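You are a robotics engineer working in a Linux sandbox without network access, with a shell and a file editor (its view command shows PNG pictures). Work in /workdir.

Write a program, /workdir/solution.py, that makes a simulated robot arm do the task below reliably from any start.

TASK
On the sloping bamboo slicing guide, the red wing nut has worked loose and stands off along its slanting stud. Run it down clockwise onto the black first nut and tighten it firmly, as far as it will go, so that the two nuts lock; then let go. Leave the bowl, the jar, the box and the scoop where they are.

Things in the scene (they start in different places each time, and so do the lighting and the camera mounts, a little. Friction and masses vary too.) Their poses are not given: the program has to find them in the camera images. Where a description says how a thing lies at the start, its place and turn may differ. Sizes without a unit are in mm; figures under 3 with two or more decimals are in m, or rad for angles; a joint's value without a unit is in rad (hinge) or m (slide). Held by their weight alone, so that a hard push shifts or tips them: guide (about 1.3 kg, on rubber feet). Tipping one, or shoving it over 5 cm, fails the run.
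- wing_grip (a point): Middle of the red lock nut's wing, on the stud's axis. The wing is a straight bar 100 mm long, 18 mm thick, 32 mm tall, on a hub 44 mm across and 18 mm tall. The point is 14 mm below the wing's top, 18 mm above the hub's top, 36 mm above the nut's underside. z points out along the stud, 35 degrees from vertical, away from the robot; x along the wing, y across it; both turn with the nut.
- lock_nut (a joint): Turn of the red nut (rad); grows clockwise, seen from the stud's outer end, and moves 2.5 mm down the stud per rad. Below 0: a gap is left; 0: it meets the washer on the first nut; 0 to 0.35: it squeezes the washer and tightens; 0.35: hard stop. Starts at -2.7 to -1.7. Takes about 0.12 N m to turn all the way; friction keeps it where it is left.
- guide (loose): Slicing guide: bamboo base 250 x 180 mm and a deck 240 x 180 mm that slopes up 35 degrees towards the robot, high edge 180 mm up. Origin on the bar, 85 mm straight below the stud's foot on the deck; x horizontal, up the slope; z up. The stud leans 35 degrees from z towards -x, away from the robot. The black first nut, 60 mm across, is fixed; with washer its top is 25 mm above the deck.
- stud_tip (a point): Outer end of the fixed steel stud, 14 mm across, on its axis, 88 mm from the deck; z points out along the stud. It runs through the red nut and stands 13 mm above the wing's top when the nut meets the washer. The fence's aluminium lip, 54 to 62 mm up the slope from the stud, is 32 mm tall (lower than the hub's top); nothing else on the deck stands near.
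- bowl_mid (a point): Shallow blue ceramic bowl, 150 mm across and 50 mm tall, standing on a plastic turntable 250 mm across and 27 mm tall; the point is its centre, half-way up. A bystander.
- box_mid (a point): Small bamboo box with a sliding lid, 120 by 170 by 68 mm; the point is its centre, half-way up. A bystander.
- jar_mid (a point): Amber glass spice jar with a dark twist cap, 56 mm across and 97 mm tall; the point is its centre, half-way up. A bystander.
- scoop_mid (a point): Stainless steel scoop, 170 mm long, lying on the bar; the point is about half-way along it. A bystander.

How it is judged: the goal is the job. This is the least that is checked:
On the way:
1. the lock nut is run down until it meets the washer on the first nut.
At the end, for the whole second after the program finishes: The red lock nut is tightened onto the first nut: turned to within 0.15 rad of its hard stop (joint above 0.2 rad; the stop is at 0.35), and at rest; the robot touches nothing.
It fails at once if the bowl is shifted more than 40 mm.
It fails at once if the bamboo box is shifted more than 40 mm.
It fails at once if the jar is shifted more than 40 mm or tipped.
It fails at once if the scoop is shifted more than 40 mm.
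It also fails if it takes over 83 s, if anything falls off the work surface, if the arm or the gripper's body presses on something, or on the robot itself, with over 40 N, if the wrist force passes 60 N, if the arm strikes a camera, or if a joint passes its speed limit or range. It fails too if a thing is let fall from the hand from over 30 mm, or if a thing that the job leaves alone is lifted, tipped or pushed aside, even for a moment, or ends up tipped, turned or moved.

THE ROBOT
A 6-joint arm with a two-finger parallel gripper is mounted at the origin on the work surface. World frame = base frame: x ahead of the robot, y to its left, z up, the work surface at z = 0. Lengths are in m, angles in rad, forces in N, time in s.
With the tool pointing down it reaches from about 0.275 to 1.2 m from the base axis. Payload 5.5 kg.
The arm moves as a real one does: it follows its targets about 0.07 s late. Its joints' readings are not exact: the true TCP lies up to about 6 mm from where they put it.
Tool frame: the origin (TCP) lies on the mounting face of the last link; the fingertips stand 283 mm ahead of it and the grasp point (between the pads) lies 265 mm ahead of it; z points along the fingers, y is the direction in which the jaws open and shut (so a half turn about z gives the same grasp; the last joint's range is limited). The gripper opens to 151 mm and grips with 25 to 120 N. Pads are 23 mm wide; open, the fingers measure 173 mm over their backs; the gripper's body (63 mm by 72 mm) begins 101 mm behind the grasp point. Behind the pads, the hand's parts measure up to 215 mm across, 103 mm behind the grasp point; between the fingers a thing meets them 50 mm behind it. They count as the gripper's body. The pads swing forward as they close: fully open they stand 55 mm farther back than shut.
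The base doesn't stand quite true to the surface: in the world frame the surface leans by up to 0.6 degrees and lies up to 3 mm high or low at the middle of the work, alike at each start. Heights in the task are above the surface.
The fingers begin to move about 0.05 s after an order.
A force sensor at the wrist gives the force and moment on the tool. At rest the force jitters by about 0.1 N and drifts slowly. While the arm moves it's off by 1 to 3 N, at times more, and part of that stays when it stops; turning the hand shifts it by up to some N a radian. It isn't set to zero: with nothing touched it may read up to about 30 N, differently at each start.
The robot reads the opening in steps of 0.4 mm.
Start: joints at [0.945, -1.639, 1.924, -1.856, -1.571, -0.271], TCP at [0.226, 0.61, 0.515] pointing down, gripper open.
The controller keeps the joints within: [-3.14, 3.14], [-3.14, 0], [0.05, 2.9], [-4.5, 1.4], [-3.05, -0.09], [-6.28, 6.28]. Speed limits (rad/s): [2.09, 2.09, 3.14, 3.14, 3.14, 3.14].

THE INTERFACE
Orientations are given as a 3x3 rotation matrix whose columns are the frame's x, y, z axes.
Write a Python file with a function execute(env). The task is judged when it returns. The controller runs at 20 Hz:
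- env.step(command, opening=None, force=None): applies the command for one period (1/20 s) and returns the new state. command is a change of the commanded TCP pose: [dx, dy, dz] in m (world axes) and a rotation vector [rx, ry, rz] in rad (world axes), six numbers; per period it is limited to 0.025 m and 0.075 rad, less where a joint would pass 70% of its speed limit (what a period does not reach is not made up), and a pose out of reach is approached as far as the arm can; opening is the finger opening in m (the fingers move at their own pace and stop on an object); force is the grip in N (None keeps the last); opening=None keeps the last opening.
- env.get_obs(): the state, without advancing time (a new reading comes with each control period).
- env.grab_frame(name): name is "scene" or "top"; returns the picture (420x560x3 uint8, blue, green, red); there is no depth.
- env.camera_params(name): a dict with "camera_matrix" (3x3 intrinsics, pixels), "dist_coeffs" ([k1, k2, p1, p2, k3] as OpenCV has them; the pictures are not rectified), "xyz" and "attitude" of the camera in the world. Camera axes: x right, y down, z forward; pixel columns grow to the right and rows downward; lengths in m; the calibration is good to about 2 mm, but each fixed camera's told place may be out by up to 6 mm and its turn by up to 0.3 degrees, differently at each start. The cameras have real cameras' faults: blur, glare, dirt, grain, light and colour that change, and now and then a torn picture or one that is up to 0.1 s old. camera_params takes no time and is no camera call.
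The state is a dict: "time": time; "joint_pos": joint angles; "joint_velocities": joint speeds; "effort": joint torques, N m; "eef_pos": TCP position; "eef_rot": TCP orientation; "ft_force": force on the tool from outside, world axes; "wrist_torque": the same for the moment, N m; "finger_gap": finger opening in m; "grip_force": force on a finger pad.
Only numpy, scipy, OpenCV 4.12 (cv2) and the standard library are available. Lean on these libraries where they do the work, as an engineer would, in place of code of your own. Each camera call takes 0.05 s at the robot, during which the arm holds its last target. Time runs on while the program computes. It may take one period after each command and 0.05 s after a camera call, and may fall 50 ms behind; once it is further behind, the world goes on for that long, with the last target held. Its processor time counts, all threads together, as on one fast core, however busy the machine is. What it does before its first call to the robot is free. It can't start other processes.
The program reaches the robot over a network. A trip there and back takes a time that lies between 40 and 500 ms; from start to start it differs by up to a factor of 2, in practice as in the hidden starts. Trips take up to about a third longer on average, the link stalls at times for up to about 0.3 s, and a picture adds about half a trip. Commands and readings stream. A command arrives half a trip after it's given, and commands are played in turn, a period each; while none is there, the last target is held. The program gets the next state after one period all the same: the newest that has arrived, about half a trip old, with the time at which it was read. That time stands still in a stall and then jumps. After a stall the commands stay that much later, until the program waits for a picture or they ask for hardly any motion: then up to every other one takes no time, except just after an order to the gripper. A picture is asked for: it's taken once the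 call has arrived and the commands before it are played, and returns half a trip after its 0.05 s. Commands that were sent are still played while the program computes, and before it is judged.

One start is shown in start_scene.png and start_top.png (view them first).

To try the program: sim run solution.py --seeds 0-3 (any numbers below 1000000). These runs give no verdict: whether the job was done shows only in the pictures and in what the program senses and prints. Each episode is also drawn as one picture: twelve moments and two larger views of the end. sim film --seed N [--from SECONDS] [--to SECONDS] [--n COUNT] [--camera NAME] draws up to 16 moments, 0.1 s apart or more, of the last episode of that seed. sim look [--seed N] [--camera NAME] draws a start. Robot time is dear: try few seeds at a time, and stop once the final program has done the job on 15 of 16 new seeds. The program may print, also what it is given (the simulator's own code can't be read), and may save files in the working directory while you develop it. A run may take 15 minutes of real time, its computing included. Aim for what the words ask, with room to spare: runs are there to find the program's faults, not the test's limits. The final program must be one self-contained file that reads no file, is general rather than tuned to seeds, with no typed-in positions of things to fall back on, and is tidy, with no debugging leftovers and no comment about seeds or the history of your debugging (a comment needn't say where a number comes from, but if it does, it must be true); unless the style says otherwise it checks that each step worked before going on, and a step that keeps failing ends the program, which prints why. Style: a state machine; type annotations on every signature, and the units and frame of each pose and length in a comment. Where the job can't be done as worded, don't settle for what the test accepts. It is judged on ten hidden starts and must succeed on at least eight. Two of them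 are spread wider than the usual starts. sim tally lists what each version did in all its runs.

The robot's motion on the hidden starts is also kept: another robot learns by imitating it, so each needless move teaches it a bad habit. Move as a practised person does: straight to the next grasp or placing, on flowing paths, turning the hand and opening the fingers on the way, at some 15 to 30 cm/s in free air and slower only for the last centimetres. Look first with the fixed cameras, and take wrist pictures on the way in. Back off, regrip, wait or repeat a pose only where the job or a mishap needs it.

View /workdir/start_scene.png

View /workdir/start_top.png

```bash
cd /workdir; ls -la; sim --help; sim run --help; sim look --help; sim film --help; nproc; python3 -V
```

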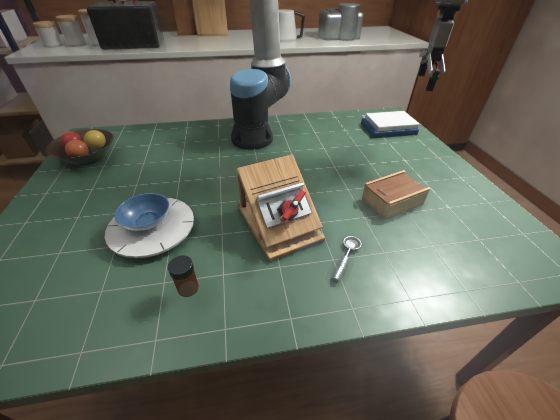

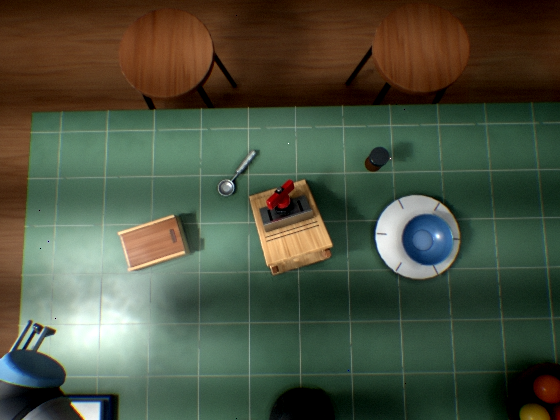

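```text
total 576
drwxr-xr-x  3 agent agent   4096 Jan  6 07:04 .
drwxr-xr-x 23 root  root    4096 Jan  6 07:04 ..
drwxr-xr-x  2 agent agent   4096 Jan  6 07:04 pics
-rw-r--r--  1 agent agent 245679 Jan  1  1970 start_scene.png
-rw-r--r--  1 agent agent 329732 Jan  1  1970 start_top.png
usage: sim [-h] {run,look,film,tally} ...

positional arguments:
  {run,look,film,tally}

options:
  -h, --help            show this help message and exit
usage: sim run [-h] [--seeds SEEDS] [--film] program

positional arguments:
  program

options:
  -h, --help     show this help message and exit
  --seeds SEEDS
  --film
usage: sim look [-h] [--seed SEED] [--camera CAMERA]

options:
  -h, --help       show this help message and exit
  --seed SEED
  --camera CAMERA
usage: sim film [-h] [--seed SEED] [--from START] [--to STOP] [--n N]
                [--camera CAMERA]

options:
  -h, --help       show this help message and exit
  --seed SEED
  --from START
  --to STOP
  --n N
  --camera CAMERA
4
Python 3.13.15
```

```bash
cd /workdir; python3 -c "
import cv2,numpy as np
a=cv2.imread('start_scene.png')[145:265,225:345];b=cv2.imread('start_top.png')[165:285,230:350]
cv2.imwrite('/tmp/c.png',np.hstack([cv2.resize(x,None,fx=7,fy=7,interpolation=cv2.INTER_CUBIC) for x in (a,b)]))"
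mkdir -p data; cat > grab.py <<'E'
import numpy as np, pickle, time, os
def execute(env):
    o=env.get_obs()
    d={'obs':o,'cam':{n:env.camera_params(n) for n in('scene','top')},'img':{'scene':[],'top':[]}}
    for i in range(3):
        for n in('scene','top'):
            d['img'][n].append(env.grab_frame(n))
    print(o, d['cam'], env.get_obs()['time'])
    k=len(os.listdir('data'))
    pickle.dump(d,open('data/g%03d.pkl'%k,'wb'))
E
sim run grab.py --seeds 0-1; ls data pics; sim look --seed 2; sim tally
```

View /tmp/c.png

```text
seed 0: ran (2.62 s)
  peaks (forces smoothed over 0.04 s; joint_speed as a share of its limit): {'wrist_N': 0.03, 'joint_speed': 0.0}
  printed:
    {'time': 0.0, 'joint_pos': array([ 0.94497541, -1.63871352,  1.92424686, -1.85629067, -1.57080052,
           -0.27106385]), 'joint_velocities': array([ 1.02064510e-03, -5.00416219e-04, -8.67437874e-04, -8.30745732e-04,
           -1.05992861e-03,  3.28289419e-05]), 'effort': array([ 5.13894261e-01, -4.10175302e+01, -4.71300281e+01, -4.52512223e+00,
            2.20493266e-02,  1.56759337e-03]), 'eef_pos': array([0.22582523, 0.60950765, 0.51518692]), 'eef_rot': array([[ 3.47362576e-01,  9.37730900e-01, -1.94482075e-05],
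           [ 9.37730899e-01, -3.47362577e-01, -3.40733222e-05],
           [-3.87071866e-05, -6.40138813e-06, -9.99999999e-01]]), 'ft_force': array([  5.30924188,  10.32511059, -17.30226225]), 'wrist_torque': array([ 0.25202158, -0.31456513, -0.1088186 ]), 'grip_force': 0.0, 'finger_gap': 0.150954} {'scene': {'camera_matrix': array([[290.61666667,   0.        , 279.5       ],
           [  0.        , 290.61666667, 209.5       ],
           [  0.        ,   0.        ,   1.        ]]), 'dist_coeffs': array([0.0016, 0.    , 0.    , 0.    , 0.    ]), 'xyz': array([ 1.20772736, -0.0802719 ,  0.66941143]), 'attitude': array([[ 0.18440689,  0.66703484, -0.7218439 ],
           [ 0.98283841, -0.12158584,  0.13872831],
           [ 0.00477062, -0.73503837, -0.67800873]])}, 'top': {'camera_matrix': array([[405.74333333,   0.        , 281.18      ],
           [  0.        , 405.88916667, 209.58166667],
           [  0.        ,   0.        ,   1.        ]]), 'dist_coeffs': array([ 8.700e-03, -5.664e-02, -3.500e-04,  8.000e-05,  3.764e-02]), 'xyz': array([0.45637752, 0.02617527, 1.24353543]), 'attitude': array([[-0.00735646, -0.98931368,  0.14561706],
           [-0.99996381,  0.00665561, -0.00529957],
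           [ 0.00427376, -0.14565077, -0.98932684]])}} 1.2667
seed 1: ran (2.8 s)
  peaks (forces smoothed over 0.04 s; joint_speed as a share of its limit): {'wrist_N': 0.04, 'joint_speed': 0.0}
  printed:
    {'time': 0.0, 'joint_pos': array([ 0.9450052 , -1.63868621,  1.92420531, -1.85632032, -1.57079211,
           -0.27098504]), 'joint_velocities': array([ 4.40182326e-05,  1.88037613e-04, -6.59140199e-04, -3.01744216e-04,
            1.65771912e-03,  1.26510777e-03]), 'effort': array([ 5.14688121e-01, -4.10223307e+01, -4.71282162e+01, -4.52457857e+00,
            2.60946638e-02,  3.51233485e-03]), 'eef_pos': array([0.22582039, 0.60953449, 0.51520113]), 'eef_rot': array([[ 3.47408534e-01,  9.37713874e-01, -5.54574619e-07],
           [ 9.37713874e-01, -3.47408534e-01,  6.43631633e-06],
           [ 5.84275917e-06, -2.75606354e-06, -1.00000000e+00]]), 'ft_force': array([ 1.5709395 , -9.75713777, -4.45929947]), 'wrist_torque': array([-0.09381366,  0.04717142, -0.11428093]), 'grip_force': 0.0, 'finger_gap': 0.150954} {'scene': {'camera_matrix': array([[290.61666667,   0.        , 279.5       ],
           [  0.        , 290.61666667, 209.5       ],
           [  0.        ,   0.        ,   1.        ]]), 'dist_coeffs': array([0.0016, 0.    , 0.    , 0.    , 0.    ]), 'xyz': array([ 1.21089532, -0.10178002,  0.63111881]), 'attitude': array([[ 0.22936031,  0.63464196, -0.73798606],
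           [ 0.97330915, -0.14335349,  0.17921795],
           [ 0.00794635, -0.75939407, -0.65058243]])}, 'top': {'camera_matrix': array([[405.74333333,   0.        , 281.18      ],
           [  0.        , 405.88916667, 209.58166667],
           [  0.        ,   0.        ,   1.        ]]), 'dist_coeffs': array([ 8.700e-03, -5.664e-02, -3.500e-04,  8.000e-05,  3.764e-02]), 'xyz': array([0.4386667 , 0.03679942, 1.26439669]), 'attitude': array([[-0.01996192, -0.98778739,  0.15452375],
           [-0.99979975,  0.01993955, -0.0016948 ],
           [-0.00140704, -0.15452664, -0.98798762]])}} 1.4333
2 run
data:
g000.pkl
g001.pkl

pics:
picture: /workdir/pics/look_1.png
version 1, grab.py: 2 runs, on seeds 0-1; peak wrist force 0 N, highest fall 0 mm, largest shift of a thing to be left alone 0 mm
The program as it stands hasn't run.
```

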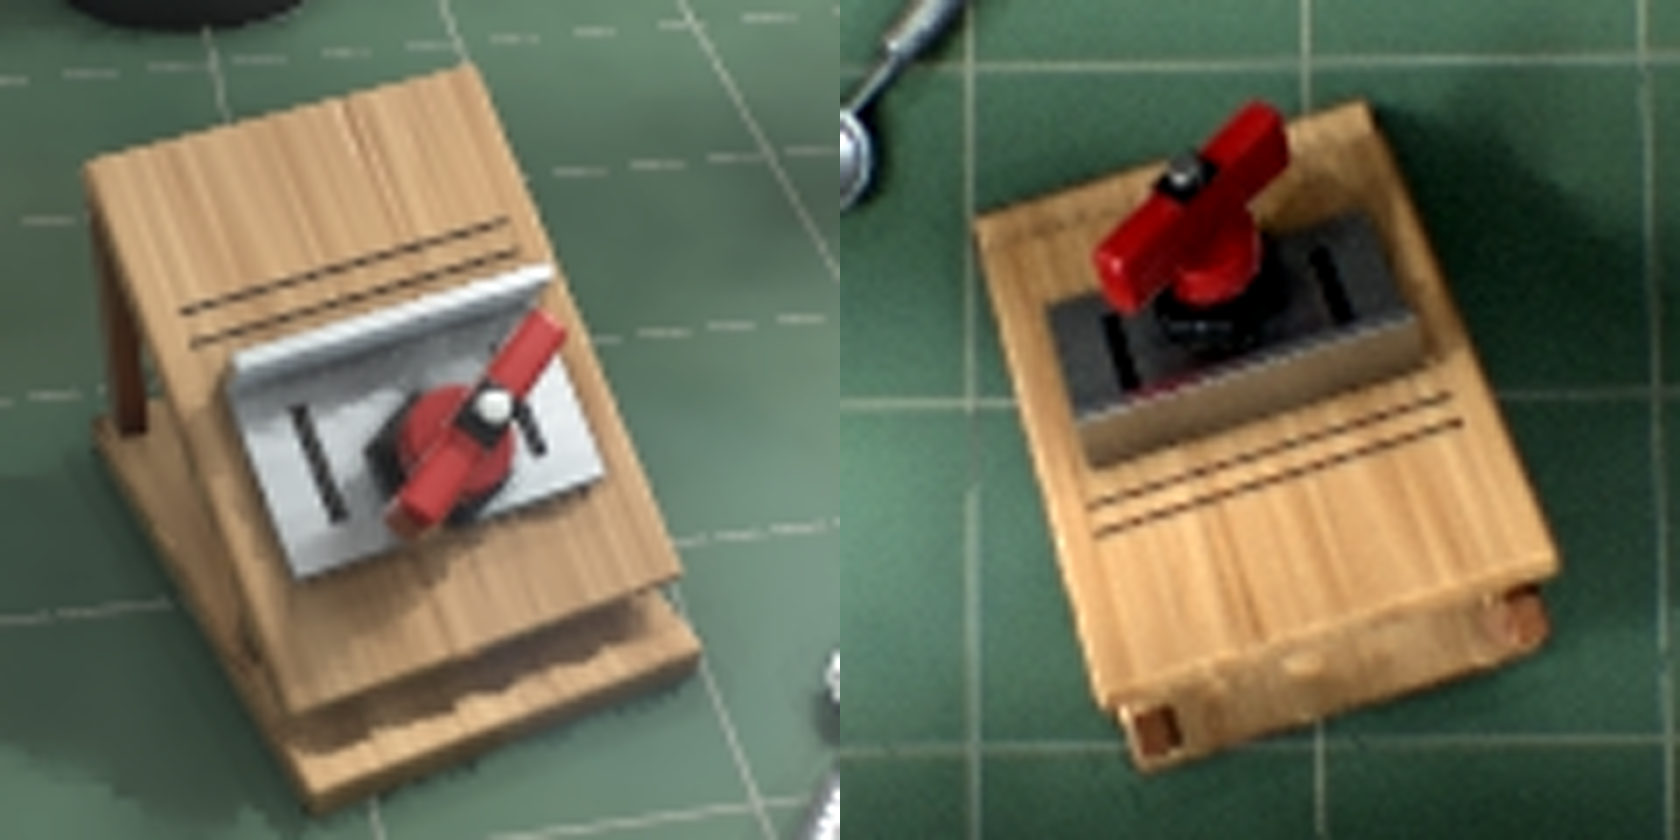

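```bash
cd /workdir; sed -i '/print/d' grab.py; sim run grab.py --seeds 2-11 | grep seed; cat > /tmp/m.py <<'E'
import pickle,glob,cv2,numpy as np
ims=[]
for f in sorted(glob.glob('data/g*.pkl')):
    d=pickle.load(open(f,'rb'))
    ims.append(np.hstack([d['img']['scene'][0],d['img']['top'][0]]))
for k in (0,1):
    cv2.imwrite('/tmp/m%d.png'%k,np.vstack([np.hstack(ims[6*k+2*i:6*k+2*i+2]) for i in range(3)]))
E
python3 /tmp/m.py
```

View /tmp/m0.png

View /tmp/m1.png

```text
seed 2: ran (2.63 s)
seed 3: ran (2.84 s)
seed 4: ran (3.0 s)
seed 5: ran (2.79 s)
seed 6: ran (3.02 s)
seed 7: ran (2.83 s)
seed 8: ran (3.19 s)
seed 9: ran (2.86 s)
seed 10: ran (3.33 s)
seed 11: ran (3.43 s)
```

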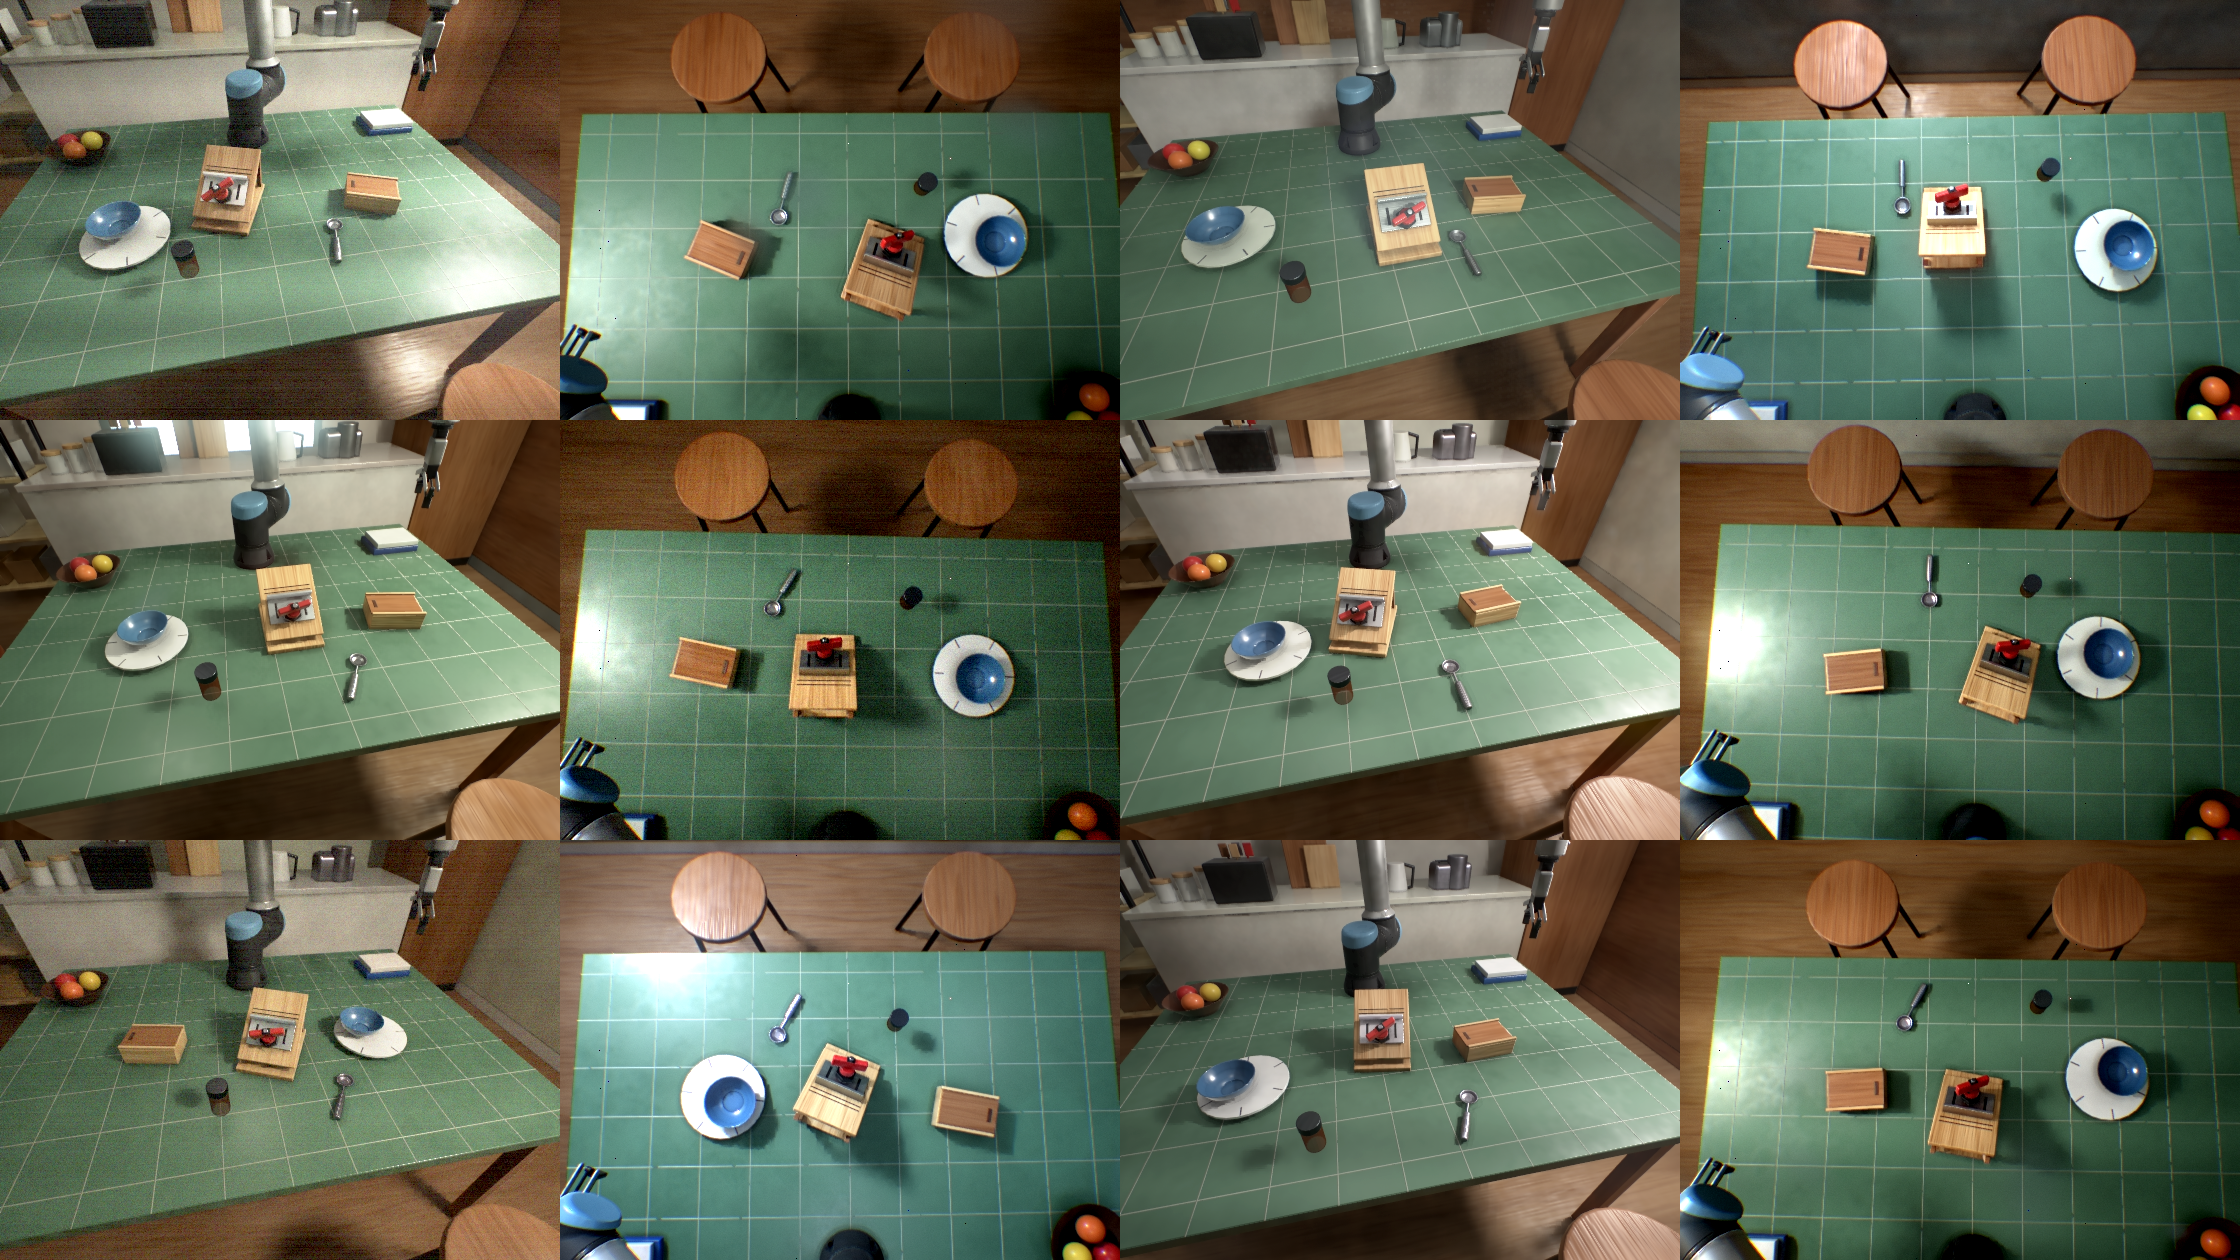

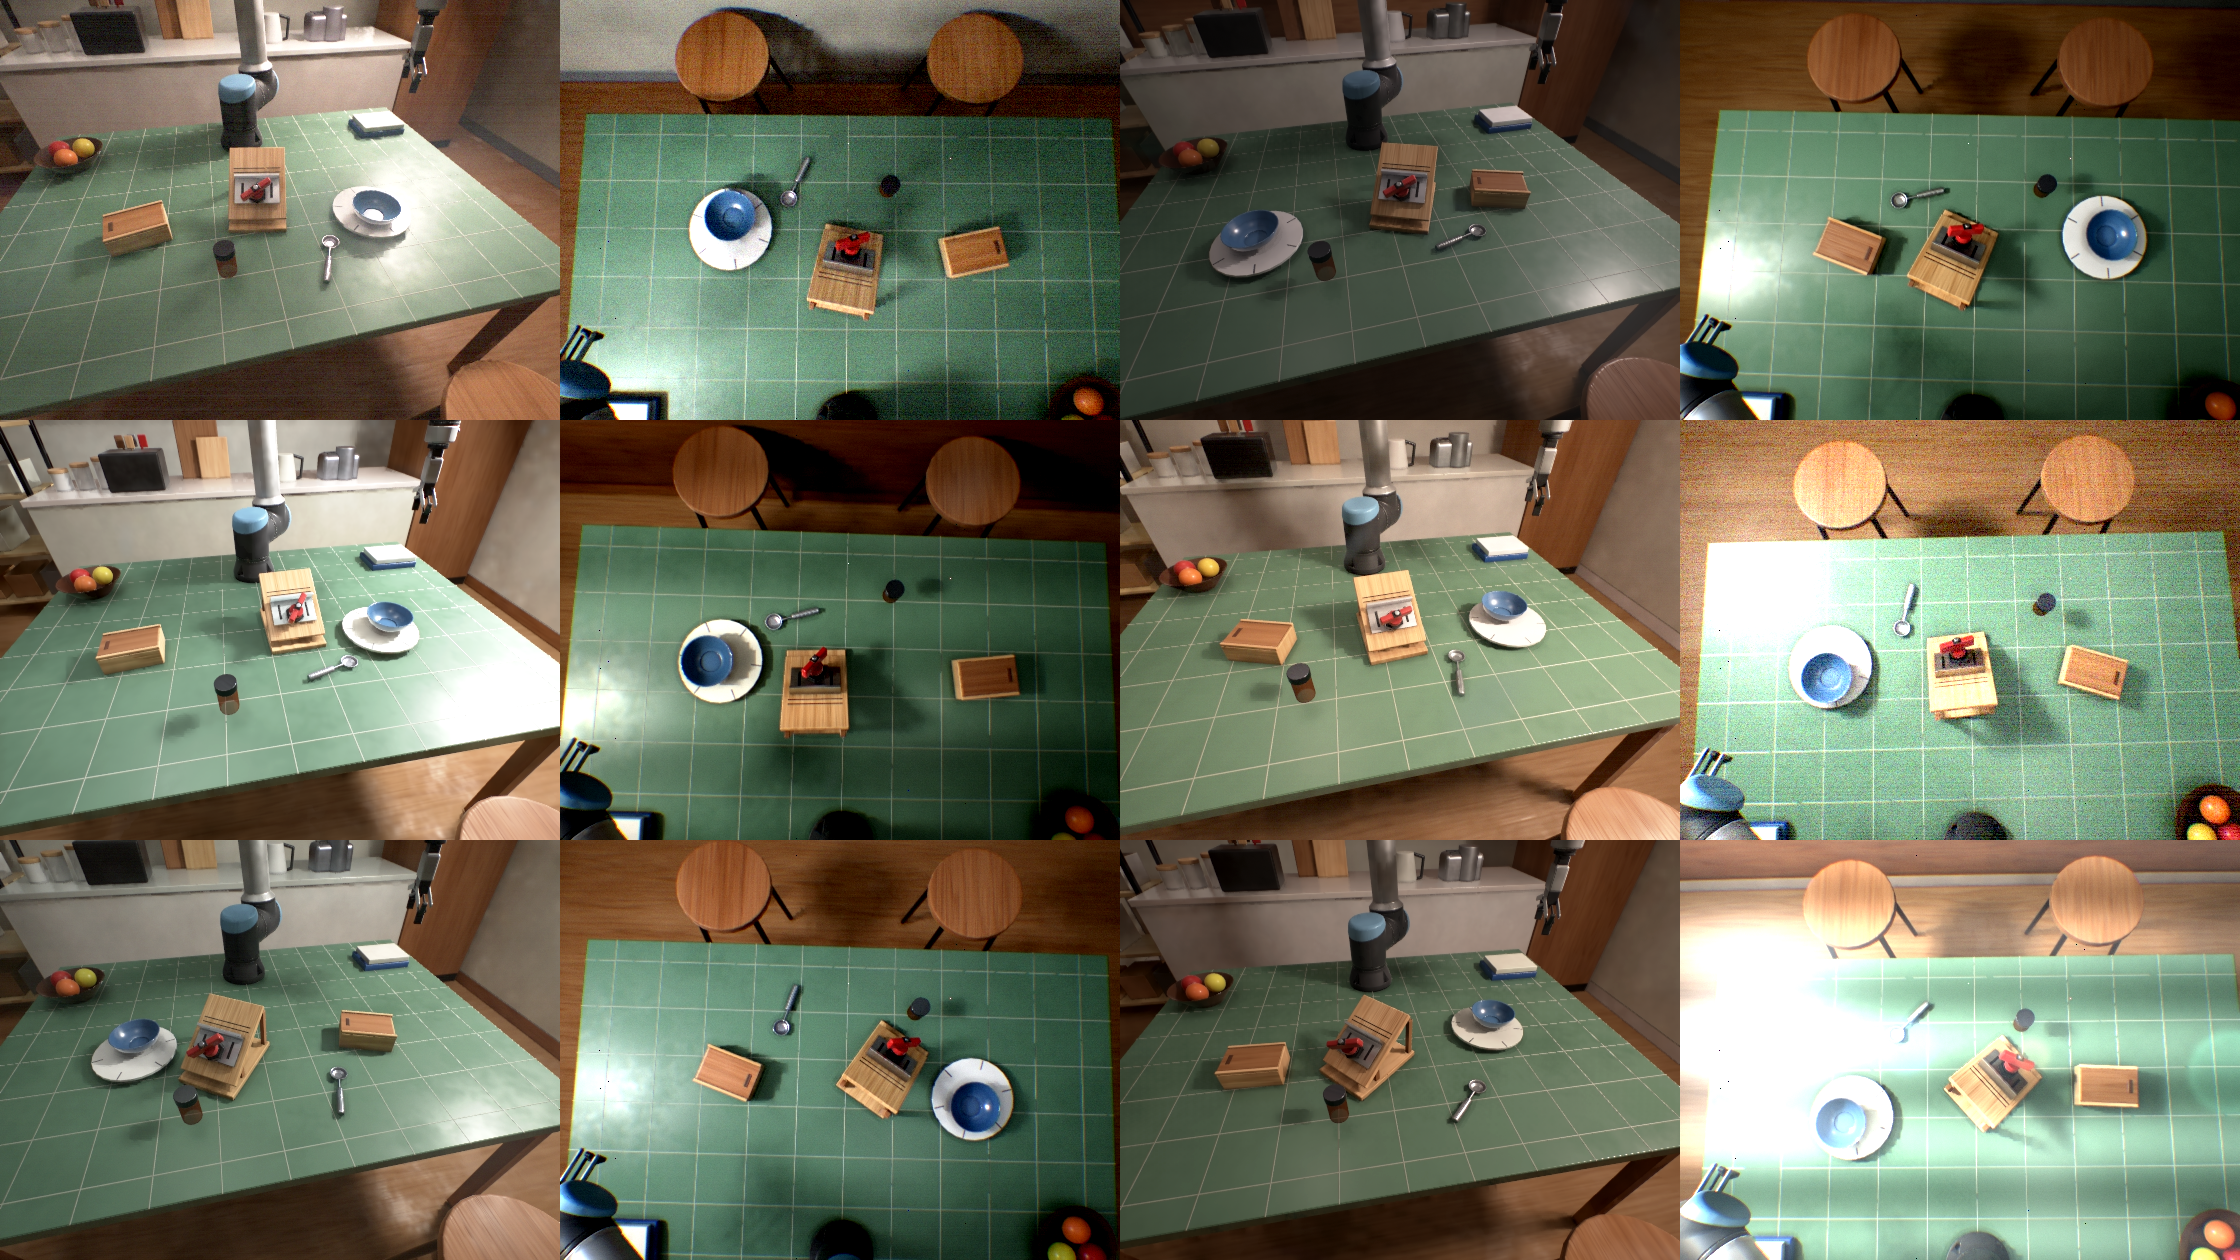

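```bash
cd /workdir; cat > /tmp/fk.py <<'E'
import numpy as np
def fk(q,d,a):
    al=[np.pi/2,0,0,np.pi/2,-np.pi/2,0];T=np.diag([-1.,-1,1,1])
    for i in range(6):
        c,s,ca,sa=np.cos(q[i]),np.sin(q[i]),np.cos(al[i]),np.sin(al[i])
        T=T@np.array([[c,-s*ca,s*sa,a[i]*c],[s,c*ca,-c*sa,a[i]*s],[0,sa,ca,d[i]],[0,0,0,1]])
    return T
q=[ 0.94497541, -1.63871352,  1.92424686, -1.85629067, -1.57080052,-0.27106385]
print(fk(q,[.1807,0,0,.17415,.11985,.11655],[0,-.6127,-.57155,0,0,0]).round(4))
E
python3 /tmp/fk.py
cat > /tmp/z.py <<'E'
import pickle,glob,cv2,numpy as np
rows=[]
for f in sorted(glob.glob('data/g*.pkl')):
    d=pickle.load(open(f,'rb'));r=[]
    for n in('scene','top'):
        im=np.mean(d['img'][n],0).astype(np.uint8)
        g=cv2.GaussianBlur(im.astype(np.float32),(0,0),2)
        s=(g[...,2]-1.5*g[...,1]+0.5*g[...,0])/(g.sum(2)+60); s[:,:130]=0;s[:,450:]=0;s[:140]=0;s[330:]=0
        y,x=np.unravel_index(s.argmax(),s.shape)
        y+=0 if n=='scene' else 25
        r.append(cv2.resize(im[y-60:y+60,x-60:x+60],None,fx=4,fy=4,interpolation=cv2.INTER_CUBIC))
    rows.append(np.hstack(r))
cv2.imwrite('/tmp/z.png',np.vstack([np.hstack([rows[i],rows[j]]) for i,j in((0,1),(8,9),(10,11))]))
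E
python3 /tmp/z.py
```

View /tmp/z.png

```text
[[ 0.9377 -0.3474 -0.      0.2259]
 [-0.3474 -0.9377 -0.      0.6099]
 [-0.      0.     -1.      0.5144]
 [ 0.      0.      0.      1.    ]]
```

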